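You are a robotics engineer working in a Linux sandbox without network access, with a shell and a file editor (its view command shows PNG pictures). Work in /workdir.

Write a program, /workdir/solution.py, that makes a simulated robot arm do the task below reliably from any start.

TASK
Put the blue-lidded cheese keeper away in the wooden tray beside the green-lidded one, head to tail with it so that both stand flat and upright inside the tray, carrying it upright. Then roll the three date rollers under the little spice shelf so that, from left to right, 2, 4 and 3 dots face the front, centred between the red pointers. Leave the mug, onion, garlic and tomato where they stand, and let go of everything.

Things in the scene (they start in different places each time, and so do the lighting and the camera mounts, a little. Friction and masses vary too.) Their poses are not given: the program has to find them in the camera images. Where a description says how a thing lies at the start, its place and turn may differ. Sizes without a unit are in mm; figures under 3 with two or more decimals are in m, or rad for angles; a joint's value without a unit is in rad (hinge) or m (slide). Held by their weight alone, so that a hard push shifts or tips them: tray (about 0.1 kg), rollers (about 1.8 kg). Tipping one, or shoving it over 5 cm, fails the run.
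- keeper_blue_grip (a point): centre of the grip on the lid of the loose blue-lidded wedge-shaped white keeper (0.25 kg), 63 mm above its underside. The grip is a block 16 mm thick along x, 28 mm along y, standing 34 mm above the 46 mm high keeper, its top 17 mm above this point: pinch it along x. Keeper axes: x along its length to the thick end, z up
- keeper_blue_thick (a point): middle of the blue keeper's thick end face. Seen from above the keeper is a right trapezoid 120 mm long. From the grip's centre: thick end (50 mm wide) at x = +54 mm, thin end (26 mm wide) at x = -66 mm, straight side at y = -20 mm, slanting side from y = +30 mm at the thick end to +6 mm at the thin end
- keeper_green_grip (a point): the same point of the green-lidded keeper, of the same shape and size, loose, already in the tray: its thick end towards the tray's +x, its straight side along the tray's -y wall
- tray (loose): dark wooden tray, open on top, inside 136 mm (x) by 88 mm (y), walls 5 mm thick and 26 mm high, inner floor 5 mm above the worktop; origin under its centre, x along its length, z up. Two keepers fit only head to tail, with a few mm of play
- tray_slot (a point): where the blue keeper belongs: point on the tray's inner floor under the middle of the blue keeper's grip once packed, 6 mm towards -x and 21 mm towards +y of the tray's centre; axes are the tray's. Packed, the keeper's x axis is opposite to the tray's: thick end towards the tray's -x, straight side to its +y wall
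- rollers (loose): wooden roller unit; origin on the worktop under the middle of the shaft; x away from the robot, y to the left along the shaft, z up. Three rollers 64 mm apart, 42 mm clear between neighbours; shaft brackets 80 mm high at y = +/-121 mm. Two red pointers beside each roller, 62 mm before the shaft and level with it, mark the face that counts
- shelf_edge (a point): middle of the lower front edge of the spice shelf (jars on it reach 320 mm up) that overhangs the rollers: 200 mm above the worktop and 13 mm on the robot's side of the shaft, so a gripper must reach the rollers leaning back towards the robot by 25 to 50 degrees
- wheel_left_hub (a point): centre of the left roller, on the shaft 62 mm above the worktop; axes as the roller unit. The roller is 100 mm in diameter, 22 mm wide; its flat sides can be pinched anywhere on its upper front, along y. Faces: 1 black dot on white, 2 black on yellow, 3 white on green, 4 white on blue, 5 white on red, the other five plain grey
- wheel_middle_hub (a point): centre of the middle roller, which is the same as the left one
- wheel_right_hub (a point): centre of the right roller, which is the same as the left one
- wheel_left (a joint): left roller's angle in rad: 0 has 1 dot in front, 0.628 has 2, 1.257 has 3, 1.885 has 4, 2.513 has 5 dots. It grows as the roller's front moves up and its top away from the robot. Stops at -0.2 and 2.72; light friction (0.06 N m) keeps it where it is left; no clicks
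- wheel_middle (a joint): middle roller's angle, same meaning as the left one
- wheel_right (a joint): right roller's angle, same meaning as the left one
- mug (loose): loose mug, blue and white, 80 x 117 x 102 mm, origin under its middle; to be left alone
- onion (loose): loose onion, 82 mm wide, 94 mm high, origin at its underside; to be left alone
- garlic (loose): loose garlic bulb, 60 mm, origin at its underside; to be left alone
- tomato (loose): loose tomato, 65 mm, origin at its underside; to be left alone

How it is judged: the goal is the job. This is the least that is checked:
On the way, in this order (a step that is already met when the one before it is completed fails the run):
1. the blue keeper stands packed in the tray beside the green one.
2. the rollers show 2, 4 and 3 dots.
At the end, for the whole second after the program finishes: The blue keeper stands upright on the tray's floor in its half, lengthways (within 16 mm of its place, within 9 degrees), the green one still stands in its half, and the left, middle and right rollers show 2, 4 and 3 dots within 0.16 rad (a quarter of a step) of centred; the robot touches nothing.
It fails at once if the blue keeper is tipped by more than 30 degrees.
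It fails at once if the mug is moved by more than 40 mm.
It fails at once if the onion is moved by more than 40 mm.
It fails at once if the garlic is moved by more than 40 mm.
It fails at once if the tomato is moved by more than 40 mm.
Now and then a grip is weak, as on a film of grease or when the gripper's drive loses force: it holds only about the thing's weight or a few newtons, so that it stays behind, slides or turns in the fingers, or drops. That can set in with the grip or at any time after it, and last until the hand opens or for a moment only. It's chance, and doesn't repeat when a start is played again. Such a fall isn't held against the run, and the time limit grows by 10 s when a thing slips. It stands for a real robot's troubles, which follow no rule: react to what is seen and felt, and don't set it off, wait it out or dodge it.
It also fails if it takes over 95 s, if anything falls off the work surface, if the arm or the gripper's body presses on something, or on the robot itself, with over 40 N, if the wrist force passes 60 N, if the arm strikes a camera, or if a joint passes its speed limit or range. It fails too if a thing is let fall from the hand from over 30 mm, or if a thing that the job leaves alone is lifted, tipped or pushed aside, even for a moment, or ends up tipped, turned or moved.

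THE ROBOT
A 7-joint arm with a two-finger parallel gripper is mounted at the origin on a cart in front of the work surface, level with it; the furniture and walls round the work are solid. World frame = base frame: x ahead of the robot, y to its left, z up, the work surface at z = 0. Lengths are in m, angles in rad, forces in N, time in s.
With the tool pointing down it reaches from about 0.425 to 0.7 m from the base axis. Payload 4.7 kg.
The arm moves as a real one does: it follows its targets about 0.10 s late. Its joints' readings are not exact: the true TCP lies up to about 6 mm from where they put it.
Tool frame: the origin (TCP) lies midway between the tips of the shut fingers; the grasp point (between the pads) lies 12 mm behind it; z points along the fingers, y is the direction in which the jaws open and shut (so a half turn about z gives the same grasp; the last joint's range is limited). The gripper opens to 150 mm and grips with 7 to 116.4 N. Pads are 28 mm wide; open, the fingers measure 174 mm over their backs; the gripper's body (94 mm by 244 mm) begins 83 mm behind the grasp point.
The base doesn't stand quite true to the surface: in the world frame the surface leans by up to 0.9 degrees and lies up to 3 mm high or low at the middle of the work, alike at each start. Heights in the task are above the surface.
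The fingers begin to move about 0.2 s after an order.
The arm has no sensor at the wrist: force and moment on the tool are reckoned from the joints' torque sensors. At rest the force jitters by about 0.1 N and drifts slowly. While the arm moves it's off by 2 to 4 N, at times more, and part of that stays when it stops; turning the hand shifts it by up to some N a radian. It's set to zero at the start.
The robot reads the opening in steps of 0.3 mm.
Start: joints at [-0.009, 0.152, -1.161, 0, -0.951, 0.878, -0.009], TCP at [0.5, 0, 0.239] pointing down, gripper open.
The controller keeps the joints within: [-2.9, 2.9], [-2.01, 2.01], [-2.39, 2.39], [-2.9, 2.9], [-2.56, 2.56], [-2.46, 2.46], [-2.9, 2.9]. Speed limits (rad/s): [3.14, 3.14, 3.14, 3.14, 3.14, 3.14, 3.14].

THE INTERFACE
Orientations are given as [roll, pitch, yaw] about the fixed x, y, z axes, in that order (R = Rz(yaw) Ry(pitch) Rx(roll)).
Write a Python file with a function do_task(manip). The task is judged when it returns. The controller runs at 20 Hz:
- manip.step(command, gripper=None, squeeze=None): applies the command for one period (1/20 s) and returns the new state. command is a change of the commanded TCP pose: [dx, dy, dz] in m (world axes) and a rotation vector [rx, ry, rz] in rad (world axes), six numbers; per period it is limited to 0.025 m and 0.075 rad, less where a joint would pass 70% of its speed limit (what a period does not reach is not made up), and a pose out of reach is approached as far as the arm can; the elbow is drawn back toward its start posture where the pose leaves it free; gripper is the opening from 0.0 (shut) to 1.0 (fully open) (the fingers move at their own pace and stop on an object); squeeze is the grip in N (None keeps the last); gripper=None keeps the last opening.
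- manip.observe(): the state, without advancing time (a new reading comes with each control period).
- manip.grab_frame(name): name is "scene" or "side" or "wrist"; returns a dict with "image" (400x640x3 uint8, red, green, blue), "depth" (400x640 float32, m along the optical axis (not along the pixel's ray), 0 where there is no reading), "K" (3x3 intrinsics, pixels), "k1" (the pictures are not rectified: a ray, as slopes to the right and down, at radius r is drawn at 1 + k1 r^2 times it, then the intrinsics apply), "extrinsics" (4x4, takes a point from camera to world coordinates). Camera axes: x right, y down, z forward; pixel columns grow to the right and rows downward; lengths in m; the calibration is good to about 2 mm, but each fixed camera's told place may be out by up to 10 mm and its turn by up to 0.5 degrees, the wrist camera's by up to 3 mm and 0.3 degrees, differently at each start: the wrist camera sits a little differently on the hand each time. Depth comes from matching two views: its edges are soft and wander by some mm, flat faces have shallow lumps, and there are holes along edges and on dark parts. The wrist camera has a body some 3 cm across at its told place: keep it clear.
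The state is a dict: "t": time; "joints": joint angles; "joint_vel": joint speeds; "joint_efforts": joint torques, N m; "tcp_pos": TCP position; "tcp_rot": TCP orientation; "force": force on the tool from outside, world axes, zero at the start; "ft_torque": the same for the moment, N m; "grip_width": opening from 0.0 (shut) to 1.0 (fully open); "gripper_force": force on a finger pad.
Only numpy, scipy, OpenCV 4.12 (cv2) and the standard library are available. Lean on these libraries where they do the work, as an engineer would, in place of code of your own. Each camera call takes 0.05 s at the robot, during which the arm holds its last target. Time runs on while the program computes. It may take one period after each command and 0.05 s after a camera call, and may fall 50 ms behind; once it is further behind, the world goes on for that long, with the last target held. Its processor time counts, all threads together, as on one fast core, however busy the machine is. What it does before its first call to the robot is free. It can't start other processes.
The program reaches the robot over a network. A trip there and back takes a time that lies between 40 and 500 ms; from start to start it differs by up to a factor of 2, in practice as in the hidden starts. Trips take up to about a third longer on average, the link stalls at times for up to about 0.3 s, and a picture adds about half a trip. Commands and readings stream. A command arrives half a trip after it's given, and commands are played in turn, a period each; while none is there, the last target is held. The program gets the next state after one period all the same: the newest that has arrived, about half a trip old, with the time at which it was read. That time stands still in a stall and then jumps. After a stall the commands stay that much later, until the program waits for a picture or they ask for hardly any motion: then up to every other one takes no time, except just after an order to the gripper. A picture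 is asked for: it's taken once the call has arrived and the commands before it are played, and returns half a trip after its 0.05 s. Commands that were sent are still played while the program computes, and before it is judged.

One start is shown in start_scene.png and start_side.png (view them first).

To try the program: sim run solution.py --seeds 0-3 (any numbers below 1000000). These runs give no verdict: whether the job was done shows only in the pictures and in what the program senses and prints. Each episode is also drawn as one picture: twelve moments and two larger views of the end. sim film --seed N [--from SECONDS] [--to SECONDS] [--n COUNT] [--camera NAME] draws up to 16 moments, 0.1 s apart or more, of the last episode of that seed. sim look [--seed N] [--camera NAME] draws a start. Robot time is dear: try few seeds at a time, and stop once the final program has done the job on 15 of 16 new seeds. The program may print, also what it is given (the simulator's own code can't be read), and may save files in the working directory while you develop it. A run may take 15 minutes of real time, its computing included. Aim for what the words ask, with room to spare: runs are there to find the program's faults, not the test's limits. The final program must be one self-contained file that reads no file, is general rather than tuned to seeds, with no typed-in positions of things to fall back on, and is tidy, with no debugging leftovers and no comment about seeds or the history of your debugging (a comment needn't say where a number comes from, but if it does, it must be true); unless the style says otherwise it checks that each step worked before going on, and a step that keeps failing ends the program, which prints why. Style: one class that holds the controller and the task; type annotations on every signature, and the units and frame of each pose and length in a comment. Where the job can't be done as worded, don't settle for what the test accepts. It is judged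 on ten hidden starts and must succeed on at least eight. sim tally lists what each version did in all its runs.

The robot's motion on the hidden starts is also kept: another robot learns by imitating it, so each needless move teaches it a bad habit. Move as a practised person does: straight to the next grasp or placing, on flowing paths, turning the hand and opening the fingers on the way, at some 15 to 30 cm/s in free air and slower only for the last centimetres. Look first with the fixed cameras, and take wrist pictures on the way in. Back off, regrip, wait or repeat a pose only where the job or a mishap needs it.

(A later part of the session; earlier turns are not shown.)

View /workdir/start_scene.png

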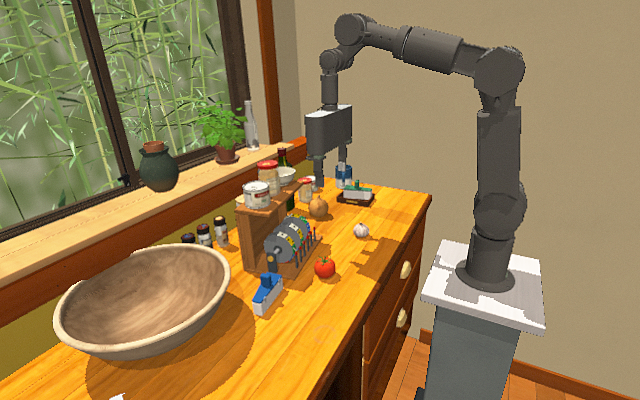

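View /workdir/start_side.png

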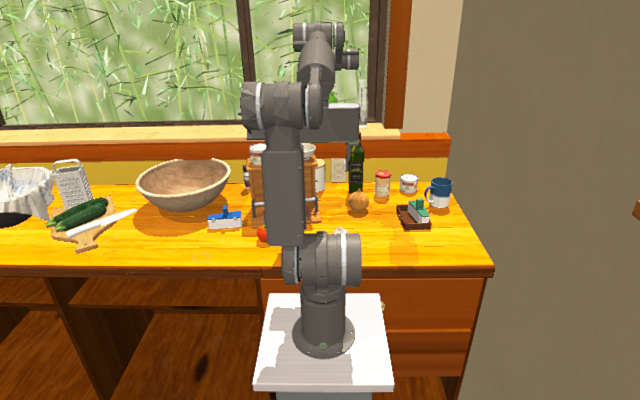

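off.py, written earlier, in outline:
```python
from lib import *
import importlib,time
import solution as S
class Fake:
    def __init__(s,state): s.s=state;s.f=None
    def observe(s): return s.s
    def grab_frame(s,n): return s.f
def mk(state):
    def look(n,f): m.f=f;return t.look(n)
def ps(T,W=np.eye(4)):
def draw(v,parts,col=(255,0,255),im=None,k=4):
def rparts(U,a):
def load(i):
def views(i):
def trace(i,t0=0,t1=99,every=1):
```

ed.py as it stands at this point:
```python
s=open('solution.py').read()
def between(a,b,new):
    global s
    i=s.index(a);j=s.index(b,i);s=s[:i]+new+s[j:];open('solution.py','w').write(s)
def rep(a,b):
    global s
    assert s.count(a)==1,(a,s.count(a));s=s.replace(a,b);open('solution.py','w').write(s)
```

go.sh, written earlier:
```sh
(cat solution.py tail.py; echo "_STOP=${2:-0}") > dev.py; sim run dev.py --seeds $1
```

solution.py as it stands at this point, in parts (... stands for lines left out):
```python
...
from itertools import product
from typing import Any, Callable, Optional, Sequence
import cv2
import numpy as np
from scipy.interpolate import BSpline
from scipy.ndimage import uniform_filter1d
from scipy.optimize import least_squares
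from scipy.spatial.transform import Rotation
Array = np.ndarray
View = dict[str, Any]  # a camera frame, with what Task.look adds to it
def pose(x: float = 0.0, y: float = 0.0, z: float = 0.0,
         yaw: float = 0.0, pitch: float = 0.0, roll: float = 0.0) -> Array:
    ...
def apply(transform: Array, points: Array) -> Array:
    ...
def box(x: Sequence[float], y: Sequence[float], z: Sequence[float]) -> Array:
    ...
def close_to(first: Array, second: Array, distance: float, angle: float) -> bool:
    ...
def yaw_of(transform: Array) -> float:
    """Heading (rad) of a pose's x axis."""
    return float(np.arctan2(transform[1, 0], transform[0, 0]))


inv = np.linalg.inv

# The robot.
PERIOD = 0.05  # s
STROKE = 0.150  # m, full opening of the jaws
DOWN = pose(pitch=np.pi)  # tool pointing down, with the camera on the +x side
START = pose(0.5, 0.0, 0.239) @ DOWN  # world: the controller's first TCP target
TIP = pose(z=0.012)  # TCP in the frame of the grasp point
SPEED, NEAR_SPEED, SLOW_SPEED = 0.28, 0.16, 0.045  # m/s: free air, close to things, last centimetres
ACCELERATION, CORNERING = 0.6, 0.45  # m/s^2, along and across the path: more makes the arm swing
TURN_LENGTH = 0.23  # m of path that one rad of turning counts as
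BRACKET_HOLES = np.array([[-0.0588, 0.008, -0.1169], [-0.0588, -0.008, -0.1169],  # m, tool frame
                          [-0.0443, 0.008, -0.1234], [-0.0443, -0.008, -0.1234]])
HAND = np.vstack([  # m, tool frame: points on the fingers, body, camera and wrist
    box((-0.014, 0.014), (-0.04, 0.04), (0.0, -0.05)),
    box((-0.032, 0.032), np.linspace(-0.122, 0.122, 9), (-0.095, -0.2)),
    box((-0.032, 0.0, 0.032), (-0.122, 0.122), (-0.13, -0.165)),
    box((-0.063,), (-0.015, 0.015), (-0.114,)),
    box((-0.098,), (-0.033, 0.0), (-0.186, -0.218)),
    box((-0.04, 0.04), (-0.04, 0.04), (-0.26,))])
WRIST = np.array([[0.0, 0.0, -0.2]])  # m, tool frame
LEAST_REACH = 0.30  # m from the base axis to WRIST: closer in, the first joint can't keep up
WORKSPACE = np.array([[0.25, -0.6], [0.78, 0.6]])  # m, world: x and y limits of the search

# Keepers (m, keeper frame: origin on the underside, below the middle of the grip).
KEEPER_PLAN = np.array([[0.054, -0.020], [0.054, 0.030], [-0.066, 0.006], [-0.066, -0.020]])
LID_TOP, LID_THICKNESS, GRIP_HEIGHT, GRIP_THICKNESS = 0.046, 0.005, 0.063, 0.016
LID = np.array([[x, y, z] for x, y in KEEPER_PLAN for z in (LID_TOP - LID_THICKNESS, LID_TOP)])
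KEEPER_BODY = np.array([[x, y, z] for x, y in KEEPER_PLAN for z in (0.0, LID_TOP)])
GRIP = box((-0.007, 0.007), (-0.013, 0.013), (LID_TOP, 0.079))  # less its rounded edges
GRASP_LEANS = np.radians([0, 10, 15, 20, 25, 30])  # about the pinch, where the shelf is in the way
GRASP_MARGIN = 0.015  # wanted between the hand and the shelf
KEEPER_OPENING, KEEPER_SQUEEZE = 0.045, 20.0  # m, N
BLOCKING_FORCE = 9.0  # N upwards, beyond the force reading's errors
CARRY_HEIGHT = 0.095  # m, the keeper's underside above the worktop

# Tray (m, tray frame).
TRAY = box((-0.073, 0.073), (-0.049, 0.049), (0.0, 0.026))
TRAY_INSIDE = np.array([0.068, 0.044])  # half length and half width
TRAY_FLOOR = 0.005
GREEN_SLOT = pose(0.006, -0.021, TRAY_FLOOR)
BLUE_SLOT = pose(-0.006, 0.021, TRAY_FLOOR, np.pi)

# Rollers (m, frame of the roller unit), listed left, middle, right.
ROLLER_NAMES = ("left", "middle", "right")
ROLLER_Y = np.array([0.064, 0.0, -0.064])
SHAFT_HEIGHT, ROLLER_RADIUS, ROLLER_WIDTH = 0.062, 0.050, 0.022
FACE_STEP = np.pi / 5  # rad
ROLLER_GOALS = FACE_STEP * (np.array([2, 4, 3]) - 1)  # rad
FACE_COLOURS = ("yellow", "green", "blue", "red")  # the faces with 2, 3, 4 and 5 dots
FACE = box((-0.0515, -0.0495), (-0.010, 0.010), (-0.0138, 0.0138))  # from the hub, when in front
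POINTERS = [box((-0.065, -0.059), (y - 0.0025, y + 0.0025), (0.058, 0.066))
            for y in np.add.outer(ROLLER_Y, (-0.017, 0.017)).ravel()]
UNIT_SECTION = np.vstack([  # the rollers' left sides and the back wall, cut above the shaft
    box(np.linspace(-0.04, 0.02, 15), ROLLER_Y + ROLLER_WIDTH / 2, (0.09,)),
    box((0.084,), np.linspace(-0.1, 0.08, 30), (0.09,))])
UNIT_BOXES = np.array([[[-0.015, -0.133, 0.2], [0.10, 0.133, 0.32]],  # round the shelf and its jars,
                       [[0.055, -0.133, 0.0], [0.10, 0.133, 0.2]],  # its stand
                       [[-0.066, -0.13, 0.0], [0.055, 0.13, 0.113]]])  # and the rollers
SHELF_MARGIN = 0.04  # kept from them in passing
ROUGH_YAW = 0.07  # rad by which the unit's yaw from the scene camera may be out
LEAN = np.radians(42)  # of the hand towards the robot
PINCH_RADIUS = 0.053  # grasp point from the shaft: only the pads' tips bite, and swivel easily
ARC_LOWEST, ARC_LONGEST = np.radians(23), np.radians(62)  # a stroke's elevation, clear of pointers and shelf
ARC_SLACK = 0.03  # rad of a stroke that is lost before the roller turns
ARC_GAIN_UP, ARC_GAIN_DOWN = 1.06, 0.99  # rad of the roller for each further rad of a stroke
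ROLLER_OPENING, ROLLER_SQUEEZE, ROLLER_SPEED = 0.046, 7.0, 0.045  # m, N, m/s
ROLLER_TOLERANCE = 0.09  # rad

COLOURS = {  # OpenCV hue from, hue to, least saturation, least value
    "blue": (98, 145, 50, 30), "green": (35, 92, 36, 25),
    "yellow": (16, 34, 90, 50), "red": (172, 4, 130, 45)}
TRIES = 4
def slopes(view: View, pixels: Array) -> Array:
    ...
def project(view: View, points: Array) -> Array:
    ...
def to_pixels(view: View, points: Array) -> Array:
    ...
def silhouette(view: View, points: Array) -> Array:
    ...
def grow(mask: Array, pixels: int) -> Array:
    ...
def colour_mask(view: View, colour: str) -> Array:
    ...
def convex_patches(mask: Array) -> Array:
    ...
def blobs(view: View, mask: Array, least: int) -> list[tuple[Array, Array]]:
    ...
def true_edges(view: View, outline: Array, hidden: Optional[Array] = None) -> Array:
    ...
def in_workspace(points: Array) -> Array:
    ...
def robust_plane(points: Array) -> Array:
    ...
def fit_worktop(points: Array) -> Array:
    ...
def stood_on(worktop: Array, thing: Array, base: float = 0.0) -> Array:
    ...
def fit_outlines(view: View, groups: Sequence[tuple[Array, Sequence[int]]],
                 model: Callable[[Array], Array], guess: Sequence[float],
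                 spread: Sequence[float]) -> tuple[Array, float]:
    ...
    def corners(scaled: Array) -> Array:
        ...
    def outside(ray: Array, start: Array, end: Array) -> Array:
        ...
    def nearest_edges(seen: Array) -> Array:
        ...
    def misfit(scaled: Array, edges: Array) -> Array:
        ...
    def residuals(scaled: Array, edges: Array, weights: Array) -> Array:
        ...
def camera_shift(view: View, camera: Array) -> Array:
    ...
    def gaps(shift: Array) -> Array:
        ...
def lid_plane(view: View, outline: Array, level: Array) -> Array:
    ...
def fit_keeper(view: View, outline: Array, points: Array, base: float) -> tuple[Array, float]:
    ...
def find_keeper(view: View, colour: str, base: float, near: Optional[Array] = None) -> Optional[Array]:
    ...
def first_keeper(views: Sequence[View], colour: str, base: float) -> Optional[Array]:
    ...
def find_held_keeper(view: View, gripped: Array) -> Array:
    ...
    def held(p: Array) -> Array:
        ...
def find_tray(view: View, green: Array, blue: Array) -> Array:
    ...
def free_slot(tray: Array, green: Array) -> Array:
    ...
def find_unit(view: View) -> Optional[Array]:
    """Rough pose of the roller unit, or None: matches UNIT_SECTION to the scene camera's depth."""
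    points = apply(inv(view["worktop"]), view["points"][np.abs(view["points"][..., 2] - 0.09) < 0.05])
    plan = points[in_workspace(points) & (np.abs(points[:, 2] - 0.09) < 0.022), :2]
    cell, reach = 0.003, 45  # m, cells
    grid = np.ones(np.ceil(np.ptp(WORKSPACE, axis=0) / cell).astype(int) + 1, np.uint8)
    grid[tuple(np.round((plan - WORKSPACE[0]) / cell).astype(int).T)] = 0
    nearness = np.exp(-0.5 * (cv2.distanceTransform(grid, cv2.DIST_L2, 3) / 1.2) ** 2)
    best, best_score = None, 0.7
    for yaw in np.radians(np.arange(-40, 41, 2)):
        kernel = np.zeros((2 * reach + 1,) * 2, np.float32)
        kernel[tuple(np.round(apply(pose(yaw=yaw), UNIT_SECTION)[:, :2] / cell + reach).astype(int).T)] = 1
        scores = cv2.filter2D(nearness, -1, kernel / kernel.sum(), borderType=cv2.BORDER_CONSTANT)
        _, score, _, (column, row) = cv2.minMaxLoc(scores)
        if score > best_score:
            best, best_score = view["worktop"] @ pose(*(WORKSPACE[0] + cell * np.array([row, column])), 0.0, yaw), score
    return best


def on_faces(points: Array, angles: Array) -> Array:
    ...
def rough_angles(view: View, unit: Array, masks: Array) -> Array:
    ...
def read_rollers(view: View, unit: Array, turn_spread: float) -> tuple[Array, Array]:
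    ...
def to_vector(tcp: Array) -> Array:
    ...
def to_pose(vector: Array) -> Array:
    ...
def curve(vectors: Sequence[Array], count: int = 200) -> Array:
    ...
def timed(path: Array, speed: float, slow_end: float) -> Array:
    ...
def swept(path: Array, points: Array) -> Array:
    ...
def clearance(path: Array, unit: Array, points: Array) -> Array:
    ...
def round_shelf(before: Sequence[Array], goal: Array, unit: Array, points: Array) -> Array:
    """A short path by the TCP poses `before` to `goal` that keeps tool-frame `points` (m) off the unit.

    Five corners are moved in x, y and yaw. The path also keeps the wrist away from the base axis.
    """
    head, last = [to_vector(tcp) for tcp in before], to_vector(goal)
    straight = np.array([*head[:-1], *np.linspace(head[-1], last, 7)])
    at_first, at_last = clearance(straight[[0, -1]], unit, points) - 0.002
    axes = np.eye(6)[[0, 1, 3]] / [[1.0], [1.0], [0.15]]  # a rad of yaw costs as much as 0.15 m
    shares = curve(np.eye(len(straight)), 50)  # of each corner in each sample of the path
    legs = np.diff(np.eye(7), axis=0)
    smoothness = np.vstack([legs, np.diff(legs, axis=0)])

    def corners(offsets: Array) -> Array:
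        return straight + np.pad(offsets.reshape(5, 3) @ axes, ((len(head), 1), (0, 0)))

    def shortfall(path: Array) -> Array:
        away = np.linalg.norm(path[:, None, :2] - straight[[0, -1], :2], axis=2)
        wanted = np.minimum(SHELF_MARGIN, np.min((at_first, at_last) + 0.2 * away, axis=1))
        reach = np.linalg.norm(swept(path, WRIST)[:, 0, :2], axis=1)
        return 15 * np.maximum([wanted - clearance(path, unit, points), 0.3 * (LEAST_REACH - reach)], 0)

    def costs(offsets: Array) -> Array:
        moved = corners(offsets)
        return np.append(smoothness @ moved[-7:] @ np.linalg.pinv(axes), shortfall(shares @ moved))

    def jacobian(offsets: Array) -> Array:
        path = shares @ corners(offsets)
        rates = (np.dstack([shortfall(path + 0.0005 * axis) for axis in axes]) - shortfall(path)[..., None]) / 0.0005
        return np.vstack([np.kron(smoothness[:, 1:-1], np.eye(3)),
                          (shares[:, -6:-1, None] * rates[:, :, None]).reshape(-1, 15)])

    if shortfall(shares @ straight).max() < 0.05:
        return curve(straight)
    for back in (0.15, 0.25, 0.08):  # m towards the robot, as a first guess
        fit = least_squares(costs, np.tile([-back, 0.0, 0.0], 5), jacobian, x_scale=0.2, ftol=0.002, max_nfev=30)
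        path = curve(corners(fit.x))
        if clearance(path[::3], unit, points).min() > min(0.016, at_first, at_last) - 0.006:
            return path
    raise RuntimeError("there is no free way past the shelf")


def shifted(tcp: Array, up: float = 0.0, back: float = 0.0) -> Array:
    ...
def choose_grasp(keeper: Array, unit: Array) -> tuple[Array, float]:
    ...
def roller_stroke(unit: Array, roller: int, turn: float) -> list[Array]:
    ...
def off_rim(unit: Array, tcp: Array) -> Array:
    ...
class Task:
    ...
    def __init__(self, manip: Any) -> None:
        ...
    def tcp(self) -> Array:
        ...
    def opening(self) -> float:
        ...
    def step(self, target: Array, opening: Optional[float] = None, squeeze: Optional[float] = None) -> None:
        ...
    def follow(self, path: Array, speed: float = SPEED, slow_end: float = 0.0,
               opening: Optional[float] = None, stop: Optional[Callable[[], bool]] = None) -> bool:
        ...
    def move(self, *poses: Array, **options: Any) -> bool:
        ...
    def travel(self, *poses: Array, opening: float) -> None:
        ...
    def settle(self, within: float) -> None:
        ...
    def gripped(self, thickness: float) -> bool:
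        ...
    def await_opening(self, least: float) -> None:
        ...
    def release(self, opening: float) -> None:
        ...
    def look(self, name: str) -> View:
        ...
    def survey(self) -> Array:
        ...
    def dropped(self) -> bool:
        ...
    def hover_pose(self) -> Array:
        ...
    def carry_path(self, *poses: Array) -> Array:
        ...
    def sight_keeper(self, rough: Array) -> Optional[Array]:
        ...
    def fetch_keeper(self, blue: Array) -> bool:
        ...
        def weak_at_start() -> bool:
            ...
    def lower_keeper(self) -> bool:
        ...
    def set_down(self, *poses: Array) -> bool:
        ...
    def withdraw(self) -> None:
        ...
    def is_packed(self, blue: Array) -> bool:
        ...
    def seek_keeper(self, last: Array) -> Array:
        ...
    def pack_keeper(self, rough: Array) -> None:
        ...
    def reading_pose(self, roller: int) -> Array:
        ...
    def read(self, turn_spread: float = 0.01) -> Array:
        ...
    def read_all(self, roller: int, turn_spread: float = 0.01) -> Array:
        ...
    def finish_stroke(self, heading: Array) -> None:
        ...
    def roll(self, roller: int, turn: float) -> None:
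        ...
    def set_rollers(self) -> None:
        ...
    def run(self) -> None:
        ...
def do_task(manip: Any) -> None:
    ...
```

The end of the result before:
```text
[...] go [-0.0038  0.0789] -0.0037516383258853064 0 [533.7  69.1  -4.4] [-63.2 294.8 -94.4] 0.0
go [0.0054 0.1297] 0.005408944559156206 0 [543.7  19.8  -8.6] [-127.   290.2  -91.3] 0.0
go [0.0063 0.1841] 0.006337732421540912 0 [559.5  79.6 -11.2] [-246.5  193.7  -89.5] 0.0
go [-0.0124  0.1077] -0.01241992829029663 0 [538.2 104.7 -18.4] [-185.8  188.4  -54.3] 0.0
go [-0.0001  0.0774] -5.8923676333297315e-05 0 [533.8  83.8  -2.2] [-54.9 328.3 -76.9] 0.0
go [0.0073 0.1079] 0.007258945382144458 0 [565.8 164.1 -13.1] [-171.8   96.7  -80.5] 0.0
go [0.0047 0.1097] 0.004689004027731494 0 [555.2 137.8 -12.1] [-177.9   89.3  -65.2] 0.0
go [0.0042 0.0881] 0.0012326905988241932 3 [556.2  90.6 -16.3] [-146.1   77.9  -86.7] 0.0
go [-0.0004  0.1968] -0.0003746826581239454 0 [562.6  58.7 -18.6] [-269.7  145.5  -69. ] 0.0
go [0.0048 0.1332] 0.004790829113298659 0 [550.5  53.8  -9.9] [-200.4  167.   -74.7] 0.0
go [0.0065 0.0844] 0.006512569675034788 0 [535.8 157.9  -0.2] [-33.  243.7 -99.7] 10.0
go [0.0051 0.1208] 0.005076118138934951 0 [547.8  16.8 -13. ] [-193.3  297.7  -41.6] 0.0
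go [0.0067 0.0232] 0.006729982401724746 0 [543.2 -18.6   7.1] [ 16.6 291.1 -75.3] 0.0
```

```bash
cd /workdir && rm -f data/r*.pkl; sh go.sh 29; sh go.sh 24
```

```text
seed 29: ran (28.67 s, 0.53 s of it while the program computed)
  peaks (forces smoothed over 0.04 s; joint_speed as a share of its limit): {'wrist_N': 9.16, 'joint_speed': 0.5}
  printed:
    rec 0
    held [-0.3 -0.1  2.1  0.   0.  -0.2] lean 30
    t 12.5 packed [ 0.9  1.8  0.1 -0.   0.  -0. ] green [  2.5 -23.3   5.    0.5   0.    0. ]
      t 14.9 read [ 0.589 -0.579  0.7  ] [-3.9  4.6 -0.1]
         finish 0.33 s short 3.6
      t 19.7 read [ 0.601    nan -0.01 ] [ 0.3 -2.6 -0.1]
         finish 0.10 s short 1.5
      t 23.5 read [   nan -0.004  0.001] [ 2.2 -2.8 -0.6]
         finish 0.21 s short 3.9
      t 27.3 read [0.07  0.029 0.017] [-1.4  0.9  0.5]
seed 29 drawn, picture: /workdir/pics/film_56_29.png
1 run
seed 24: ran (28.92 s, 0.52 s of it while the program computed)
  peaks (forces smoothed over 0.04 s; joint_speed as a share of its limit): {'wrist_N': 13.87, 'joint_speed': 0.44}
  printed:
    rec 1
    held [-0.5  0.9  0.7 -0.1  0.  -0. ] lean 20
    t 11.8 packed [ 1.4  0.8  0.7 -0.   0.  -0. ] green [  6.9 -22.9   5.   -0.2   0.    0. ]
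      t 13.9 read [ 0.776 -0.987  0.652] [-2.1 -0.  -0.9]
         finish 0.30 s short 4.2
      t 18.8 read [0.798   nan 0.015] [ 0.8 -1.1 -0.4]
         finish 0.25 s short 1.8
      t 23.4 read [   nan -0.011 -0.003] [ 1.5 -0.5 -0. ]
         finish 0.14 s short 3.7
      t 27.5 read [0.059 0.012 0.011] [-1.1  0.8  0.3]
seed 24 drawn, picture: /workdir/pics/film_57_24.png
1 run
```

```bash
cd /workdir && cp data/r0.pkl data/keep/d0.pkl; cp data/r1.pkl data/keep/d1.pkl; sim film --seed 29 --from 1.5 --to 14 --n 16 --camera side; python3 -c "
from off import *
import glob
for i in (0,1): print(descent(i))
for f in sorted(glob.glob('data/keep/[bcd]*.pkl')):
  try:
    t,v,ev=views(f);U=S.stood_on(v[2]['worktop'],S.find_unit(v[0]));o=[]
    for w in v[6:]:
        U,a=S.read_rollers(w,U,.07 if not o else .01);o.append(a-S.ROLLER_GOALS)
    print(f[-6:],o[0].round(2),o[-1].round(3),len(o))
  except Exception as e: print(f,e)
"
```

```text
picture: /workdir/pics/part_3_29.png
60:(3.8,16.3) 52:(2.1,6.6) 46:(-0.3,2.5) 38:(-2.1,-0.1) 30:(-1.9,-0.4) 21:(-0.0,0.4) 12:(0.6,0.6) 5:(0.5,0.4) Fz -0.3 max 2.7
60:(4.5,10.7) 52:(1.8,4.0) 46:(0.9,0.9) 38:(0.8,0.1) 30:(0.2,0.2) 21:(0.3,0.1) 12:(0.3,0.3) 5:(0.1,0.1) Fz -4.4 max -2.1
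b0.pkl [ 0.7  -0.75  0.54] [-0.09   0.015 -0.059] 4
b1.pkl [ 0.92 -0.83  0.58] [-0.002  0.021 -0.02 ] 4
b2.pkl [ 0.66 -0.63  0.48] [-0.027  0.025 -0.053] 4
b3.pkl [ 0.97 -0.69  0.55] [0.046 0.046 0.018] 4
b4.pkl [ 0.94 -0.81  0.78] [-0.023 -0.012 -0.052] 7
b5.pkl [ 0.66 -0.84  0.65] [ 0.04  -0.013  0.042] 5
b6.pkl [ 0.81 -0.76  0.8 ] [ 0.037  0.029 -0.04 ] 8
b7.pkl [ 0.89 -0.62  0.47] [ 0.002  0.024 -0.018] 4
c0.pkl [ 0.68 -0.63  0.61] [0.037 0.034 0.006] 4
c1.pkl [ 0.79 -0.99  0.65] [0.041 0.015 0.003] 4
c2.pkl [ 0.64 -0.72  0.91] [ 0.014  0.036 -0.002] 4
c3.pkl [ 0.79 -0.78  0.63] [ 0.05   0.002 -0.018] 4
c4.pkl [ 0.67 -0.9   0.75] [ 0.034  0.008 -0.009] 4
data/keep/c5.pkl list index out of range
c6.pkl [ 0.88 -0.7   0.86] [ 0.062 -0.017  0.019] 4
c7.pkl [ 0.55 -0.87  0.63] [ 0.065  0.005 -0.001] 4
d0.pkl [ 0.59 -0.58  0.7 ] [0.07  0.029 0.017] 4
d1.pkl [ 0.78 -0.99  0.65] [0.059 0.012 0.011] 4
```

View /workdir/pics/part_3_29.png

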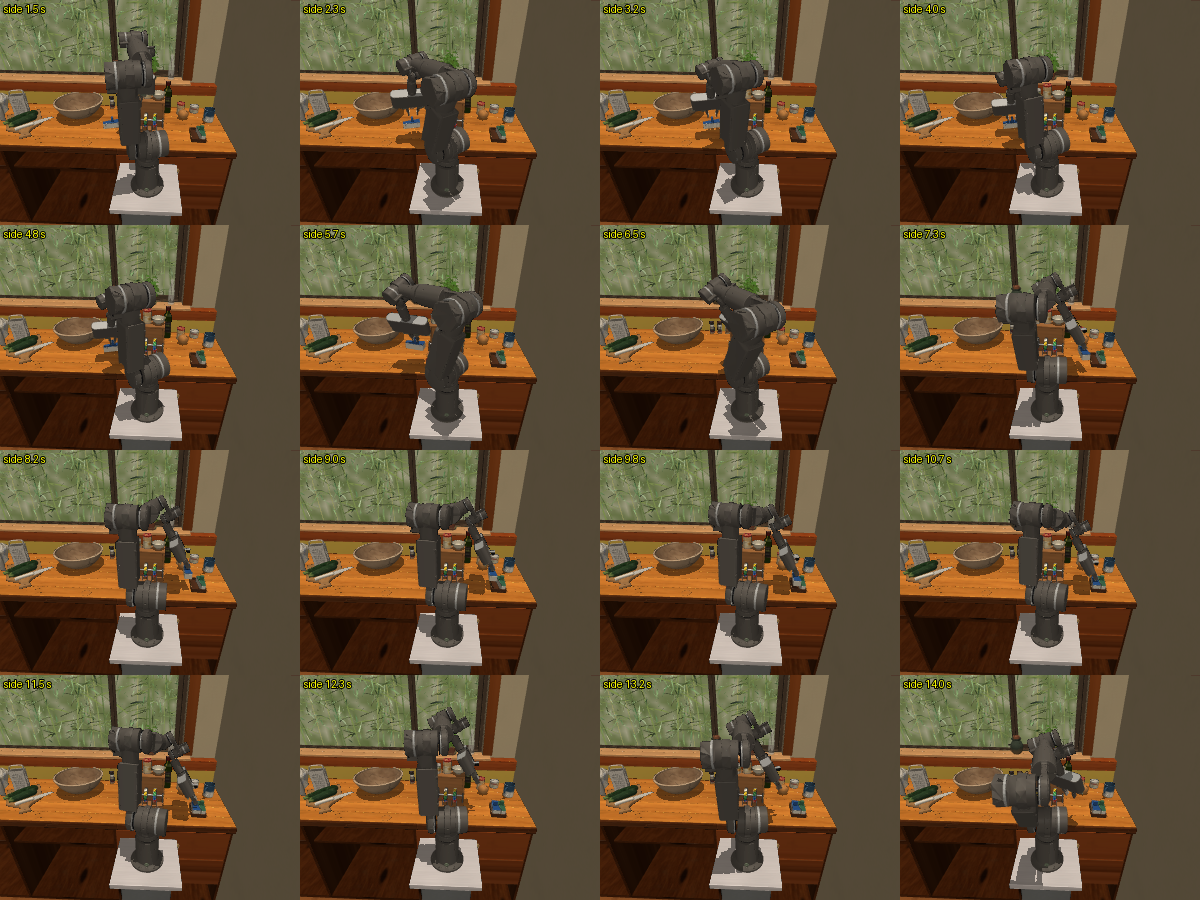

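```bash
cd /workdir && cat > e2.py <<'EOF'
from ed import *
rep('1.06, 0.99 ','1.06, 0.96 ')
rep('# about the pinch, where','# rad about the pinch, where')
rep('# wanted between the hand','# m wanted between the hand')
rep('# kept from them in passing','# m kept from them in passing')
rep('# of the hand towards the robot','# rad, of the hand towards the robot')
rep('# grasp point from the shaft: only','# m, grasp point from the shaft: only')
rep("# a stroke's elevation, clear","# rad of elevation, clear")
rep("# tool pointing down, with","# world: tool pointing down, with")
rep('''            best, best_score = view["worktop"] @ pose(*(WORKSPACE[0] + cell * np.array([row, column])), 0.0, yaw), score
''','''            x, y = WORKSPACE[0] + cell * np.array([row, column])
            best, best_score = view["worktop"] @ pose(x, y, 0.0, yaw), score
''')
rep('''    straight = np.array([*head[:-1], *np.linspace(head[-1], last, 7)])
    at_first, at_last = clearance(straight[[0, -1]], unit, points) - 0.002
''','''    straight = np.array([*head[:-1], *np.linspace(head[-1], last, 7)])
    at_first, at_last = clearance(straight[[0, -1]], unit, points) - 0.002  # m: the margin tapers to these
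''')
EOF
python3 e2.py; awk 'length>120{print FILENAME": "FNR}' solution.py; python3 -m pyflakes solution.py 2>&1 | head; python3 - <<'EOF'
import ast,re
src=open('/workdir/solution.py').read();t=ast.parse(src)
for n in ast.walk(t):
    if isinstance(n,ast.FunctionDef):
        if n.returns is None or any(a.annotation is None and a.arg!='self' for a in n.args.args+n.args.kwonlyargs+[x for x in (n.args.vararg,n.args.kwarg) if x]): print('ann',n.name)
        if len(re.findall(r'\b'+n.name+r'\b',src))<2: print('unused',n.name)
for n in t.body:
    if isinstance(n,ast.Assign):
        for m in ast.walk(n.targets[0]):
            if isinstance(m,ast.Name) and len(re.findall(r'\b'+m.id+r'\b',src))<2: print('unused',m.id)
print(len(src.splitlines()))
EOF
grep -n -i -E 'seed|debug|print\(' solution.py; sim run solution.py --seeds 100-103
```

```text
unused do_task
unused __init__
991
825:            print("The grip on the keeper went weak; gripping it anew.")
850:            print("The keeper met something on its way down; lifting it again.")
876:        print("The blue keeper is not where it should be; looking for it.")
991:        print(f"Stopped: {reason}")
seed 100: ran (27.92 s, 0.32 s of it while the program computed)
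  peaks (forces smoothed over 0.04 s; joint_speed as a share of its limit): {'wrist_N': 9.69, 'joint_speed': 0.23}
seed 101: ran (27.9 s, 0.49 s of it while the program computed)
  peaks (forces smoothed over 0.04 s; joint_speed as a share of its limit): {'wrist_N': 8.89, 'joint_speed': 0.3}
seed 102: ran (29.87 s, 0.52 s of it while the program computed)
  peaks (forces smoothed over 0.04 s; joint_speed as a share of its limit): {'wrist_N': 12.76, 'joint_speed': 0.56}
seed 103: ran (32.35 s, 0.41 s of it while the program computed)
  peaks (forces smoothed over 0.04 s; joint_speed as a share of its limit): {'wrist_N': 11.38, 'joint_speed': 0.35}
  printed:
    The grip on the keeper went weak; gripping it anew.
    The grip on the keeper went weak; gripping it anew.
seed 100 drawn, picture: /workdir/pics/film_61_100.png
seed 101 drawn, picture: /workdir/pics/film_61_101.png
seed 102 drawn, picture: /workdir/pics/film_61_102.png
seed 103 drawn, picture: /workdir/pics/film_61_103.png
4 run
```

View /workdir/pics/film_61_103.png

View /workdir/pics/film_61_102.png

```bash
cd /workdir && sim film --seed 103 --from 3.5 --to 10.5 --n 16 --camera wrist
```

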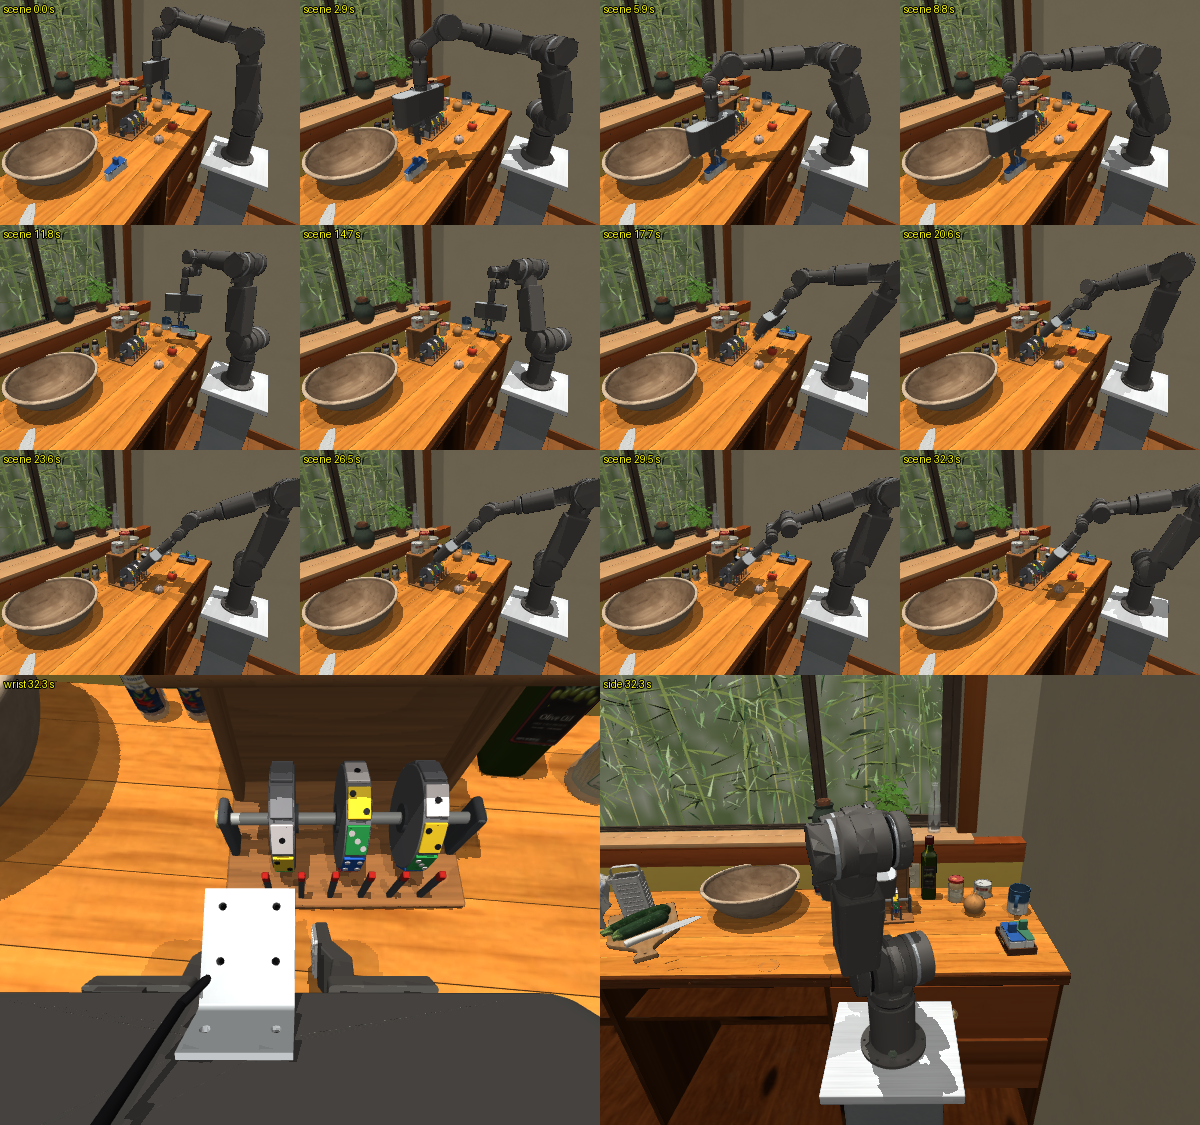

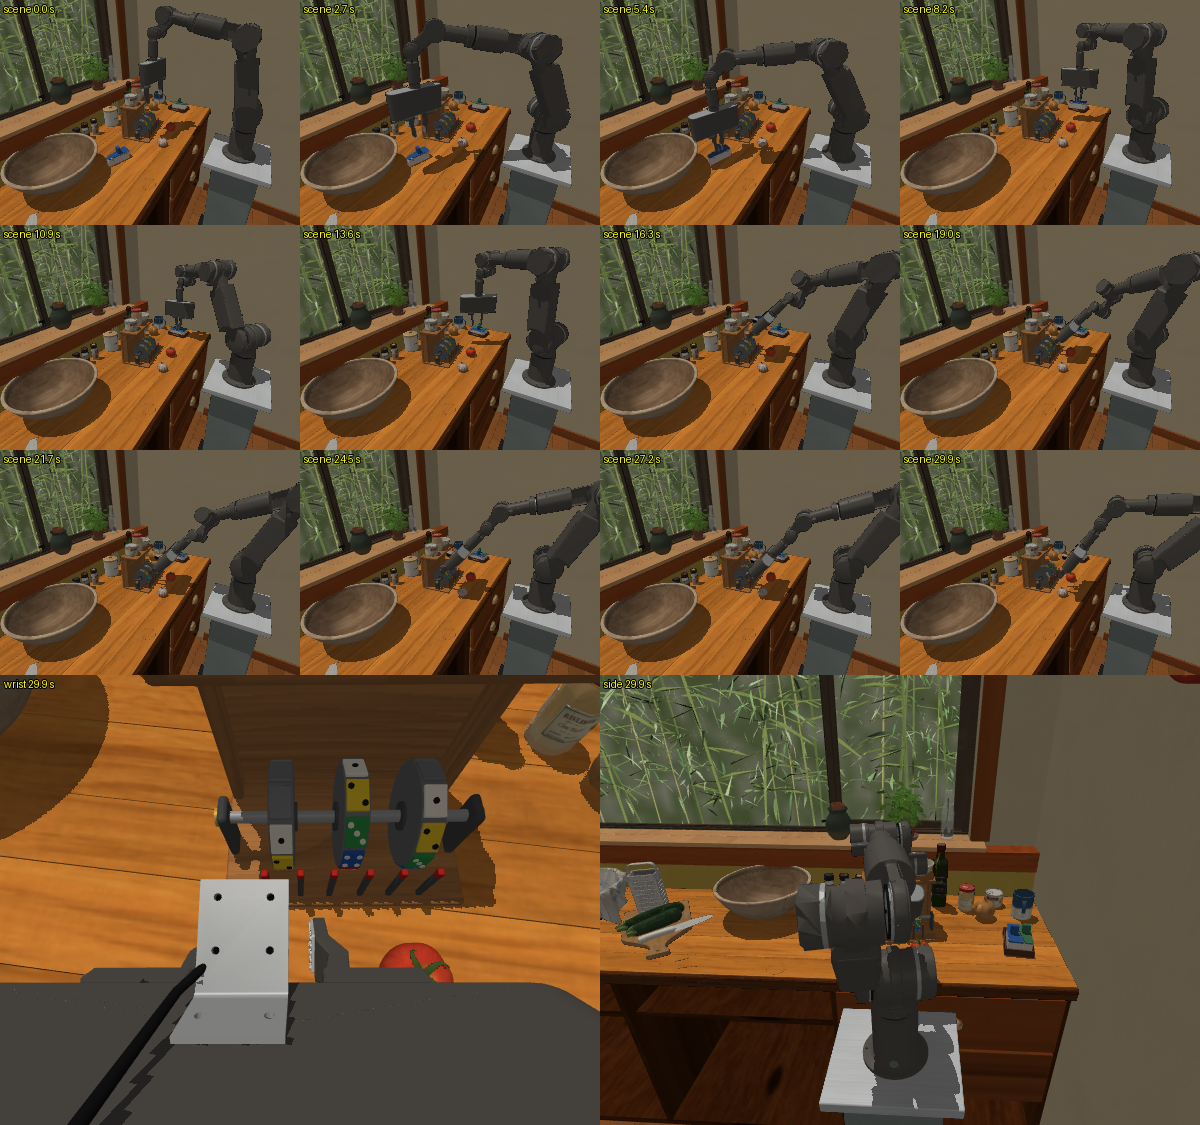

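```text
picture: /workdir/pics/part_4_103.png
```

View /workdir/pics/part_4_103.png

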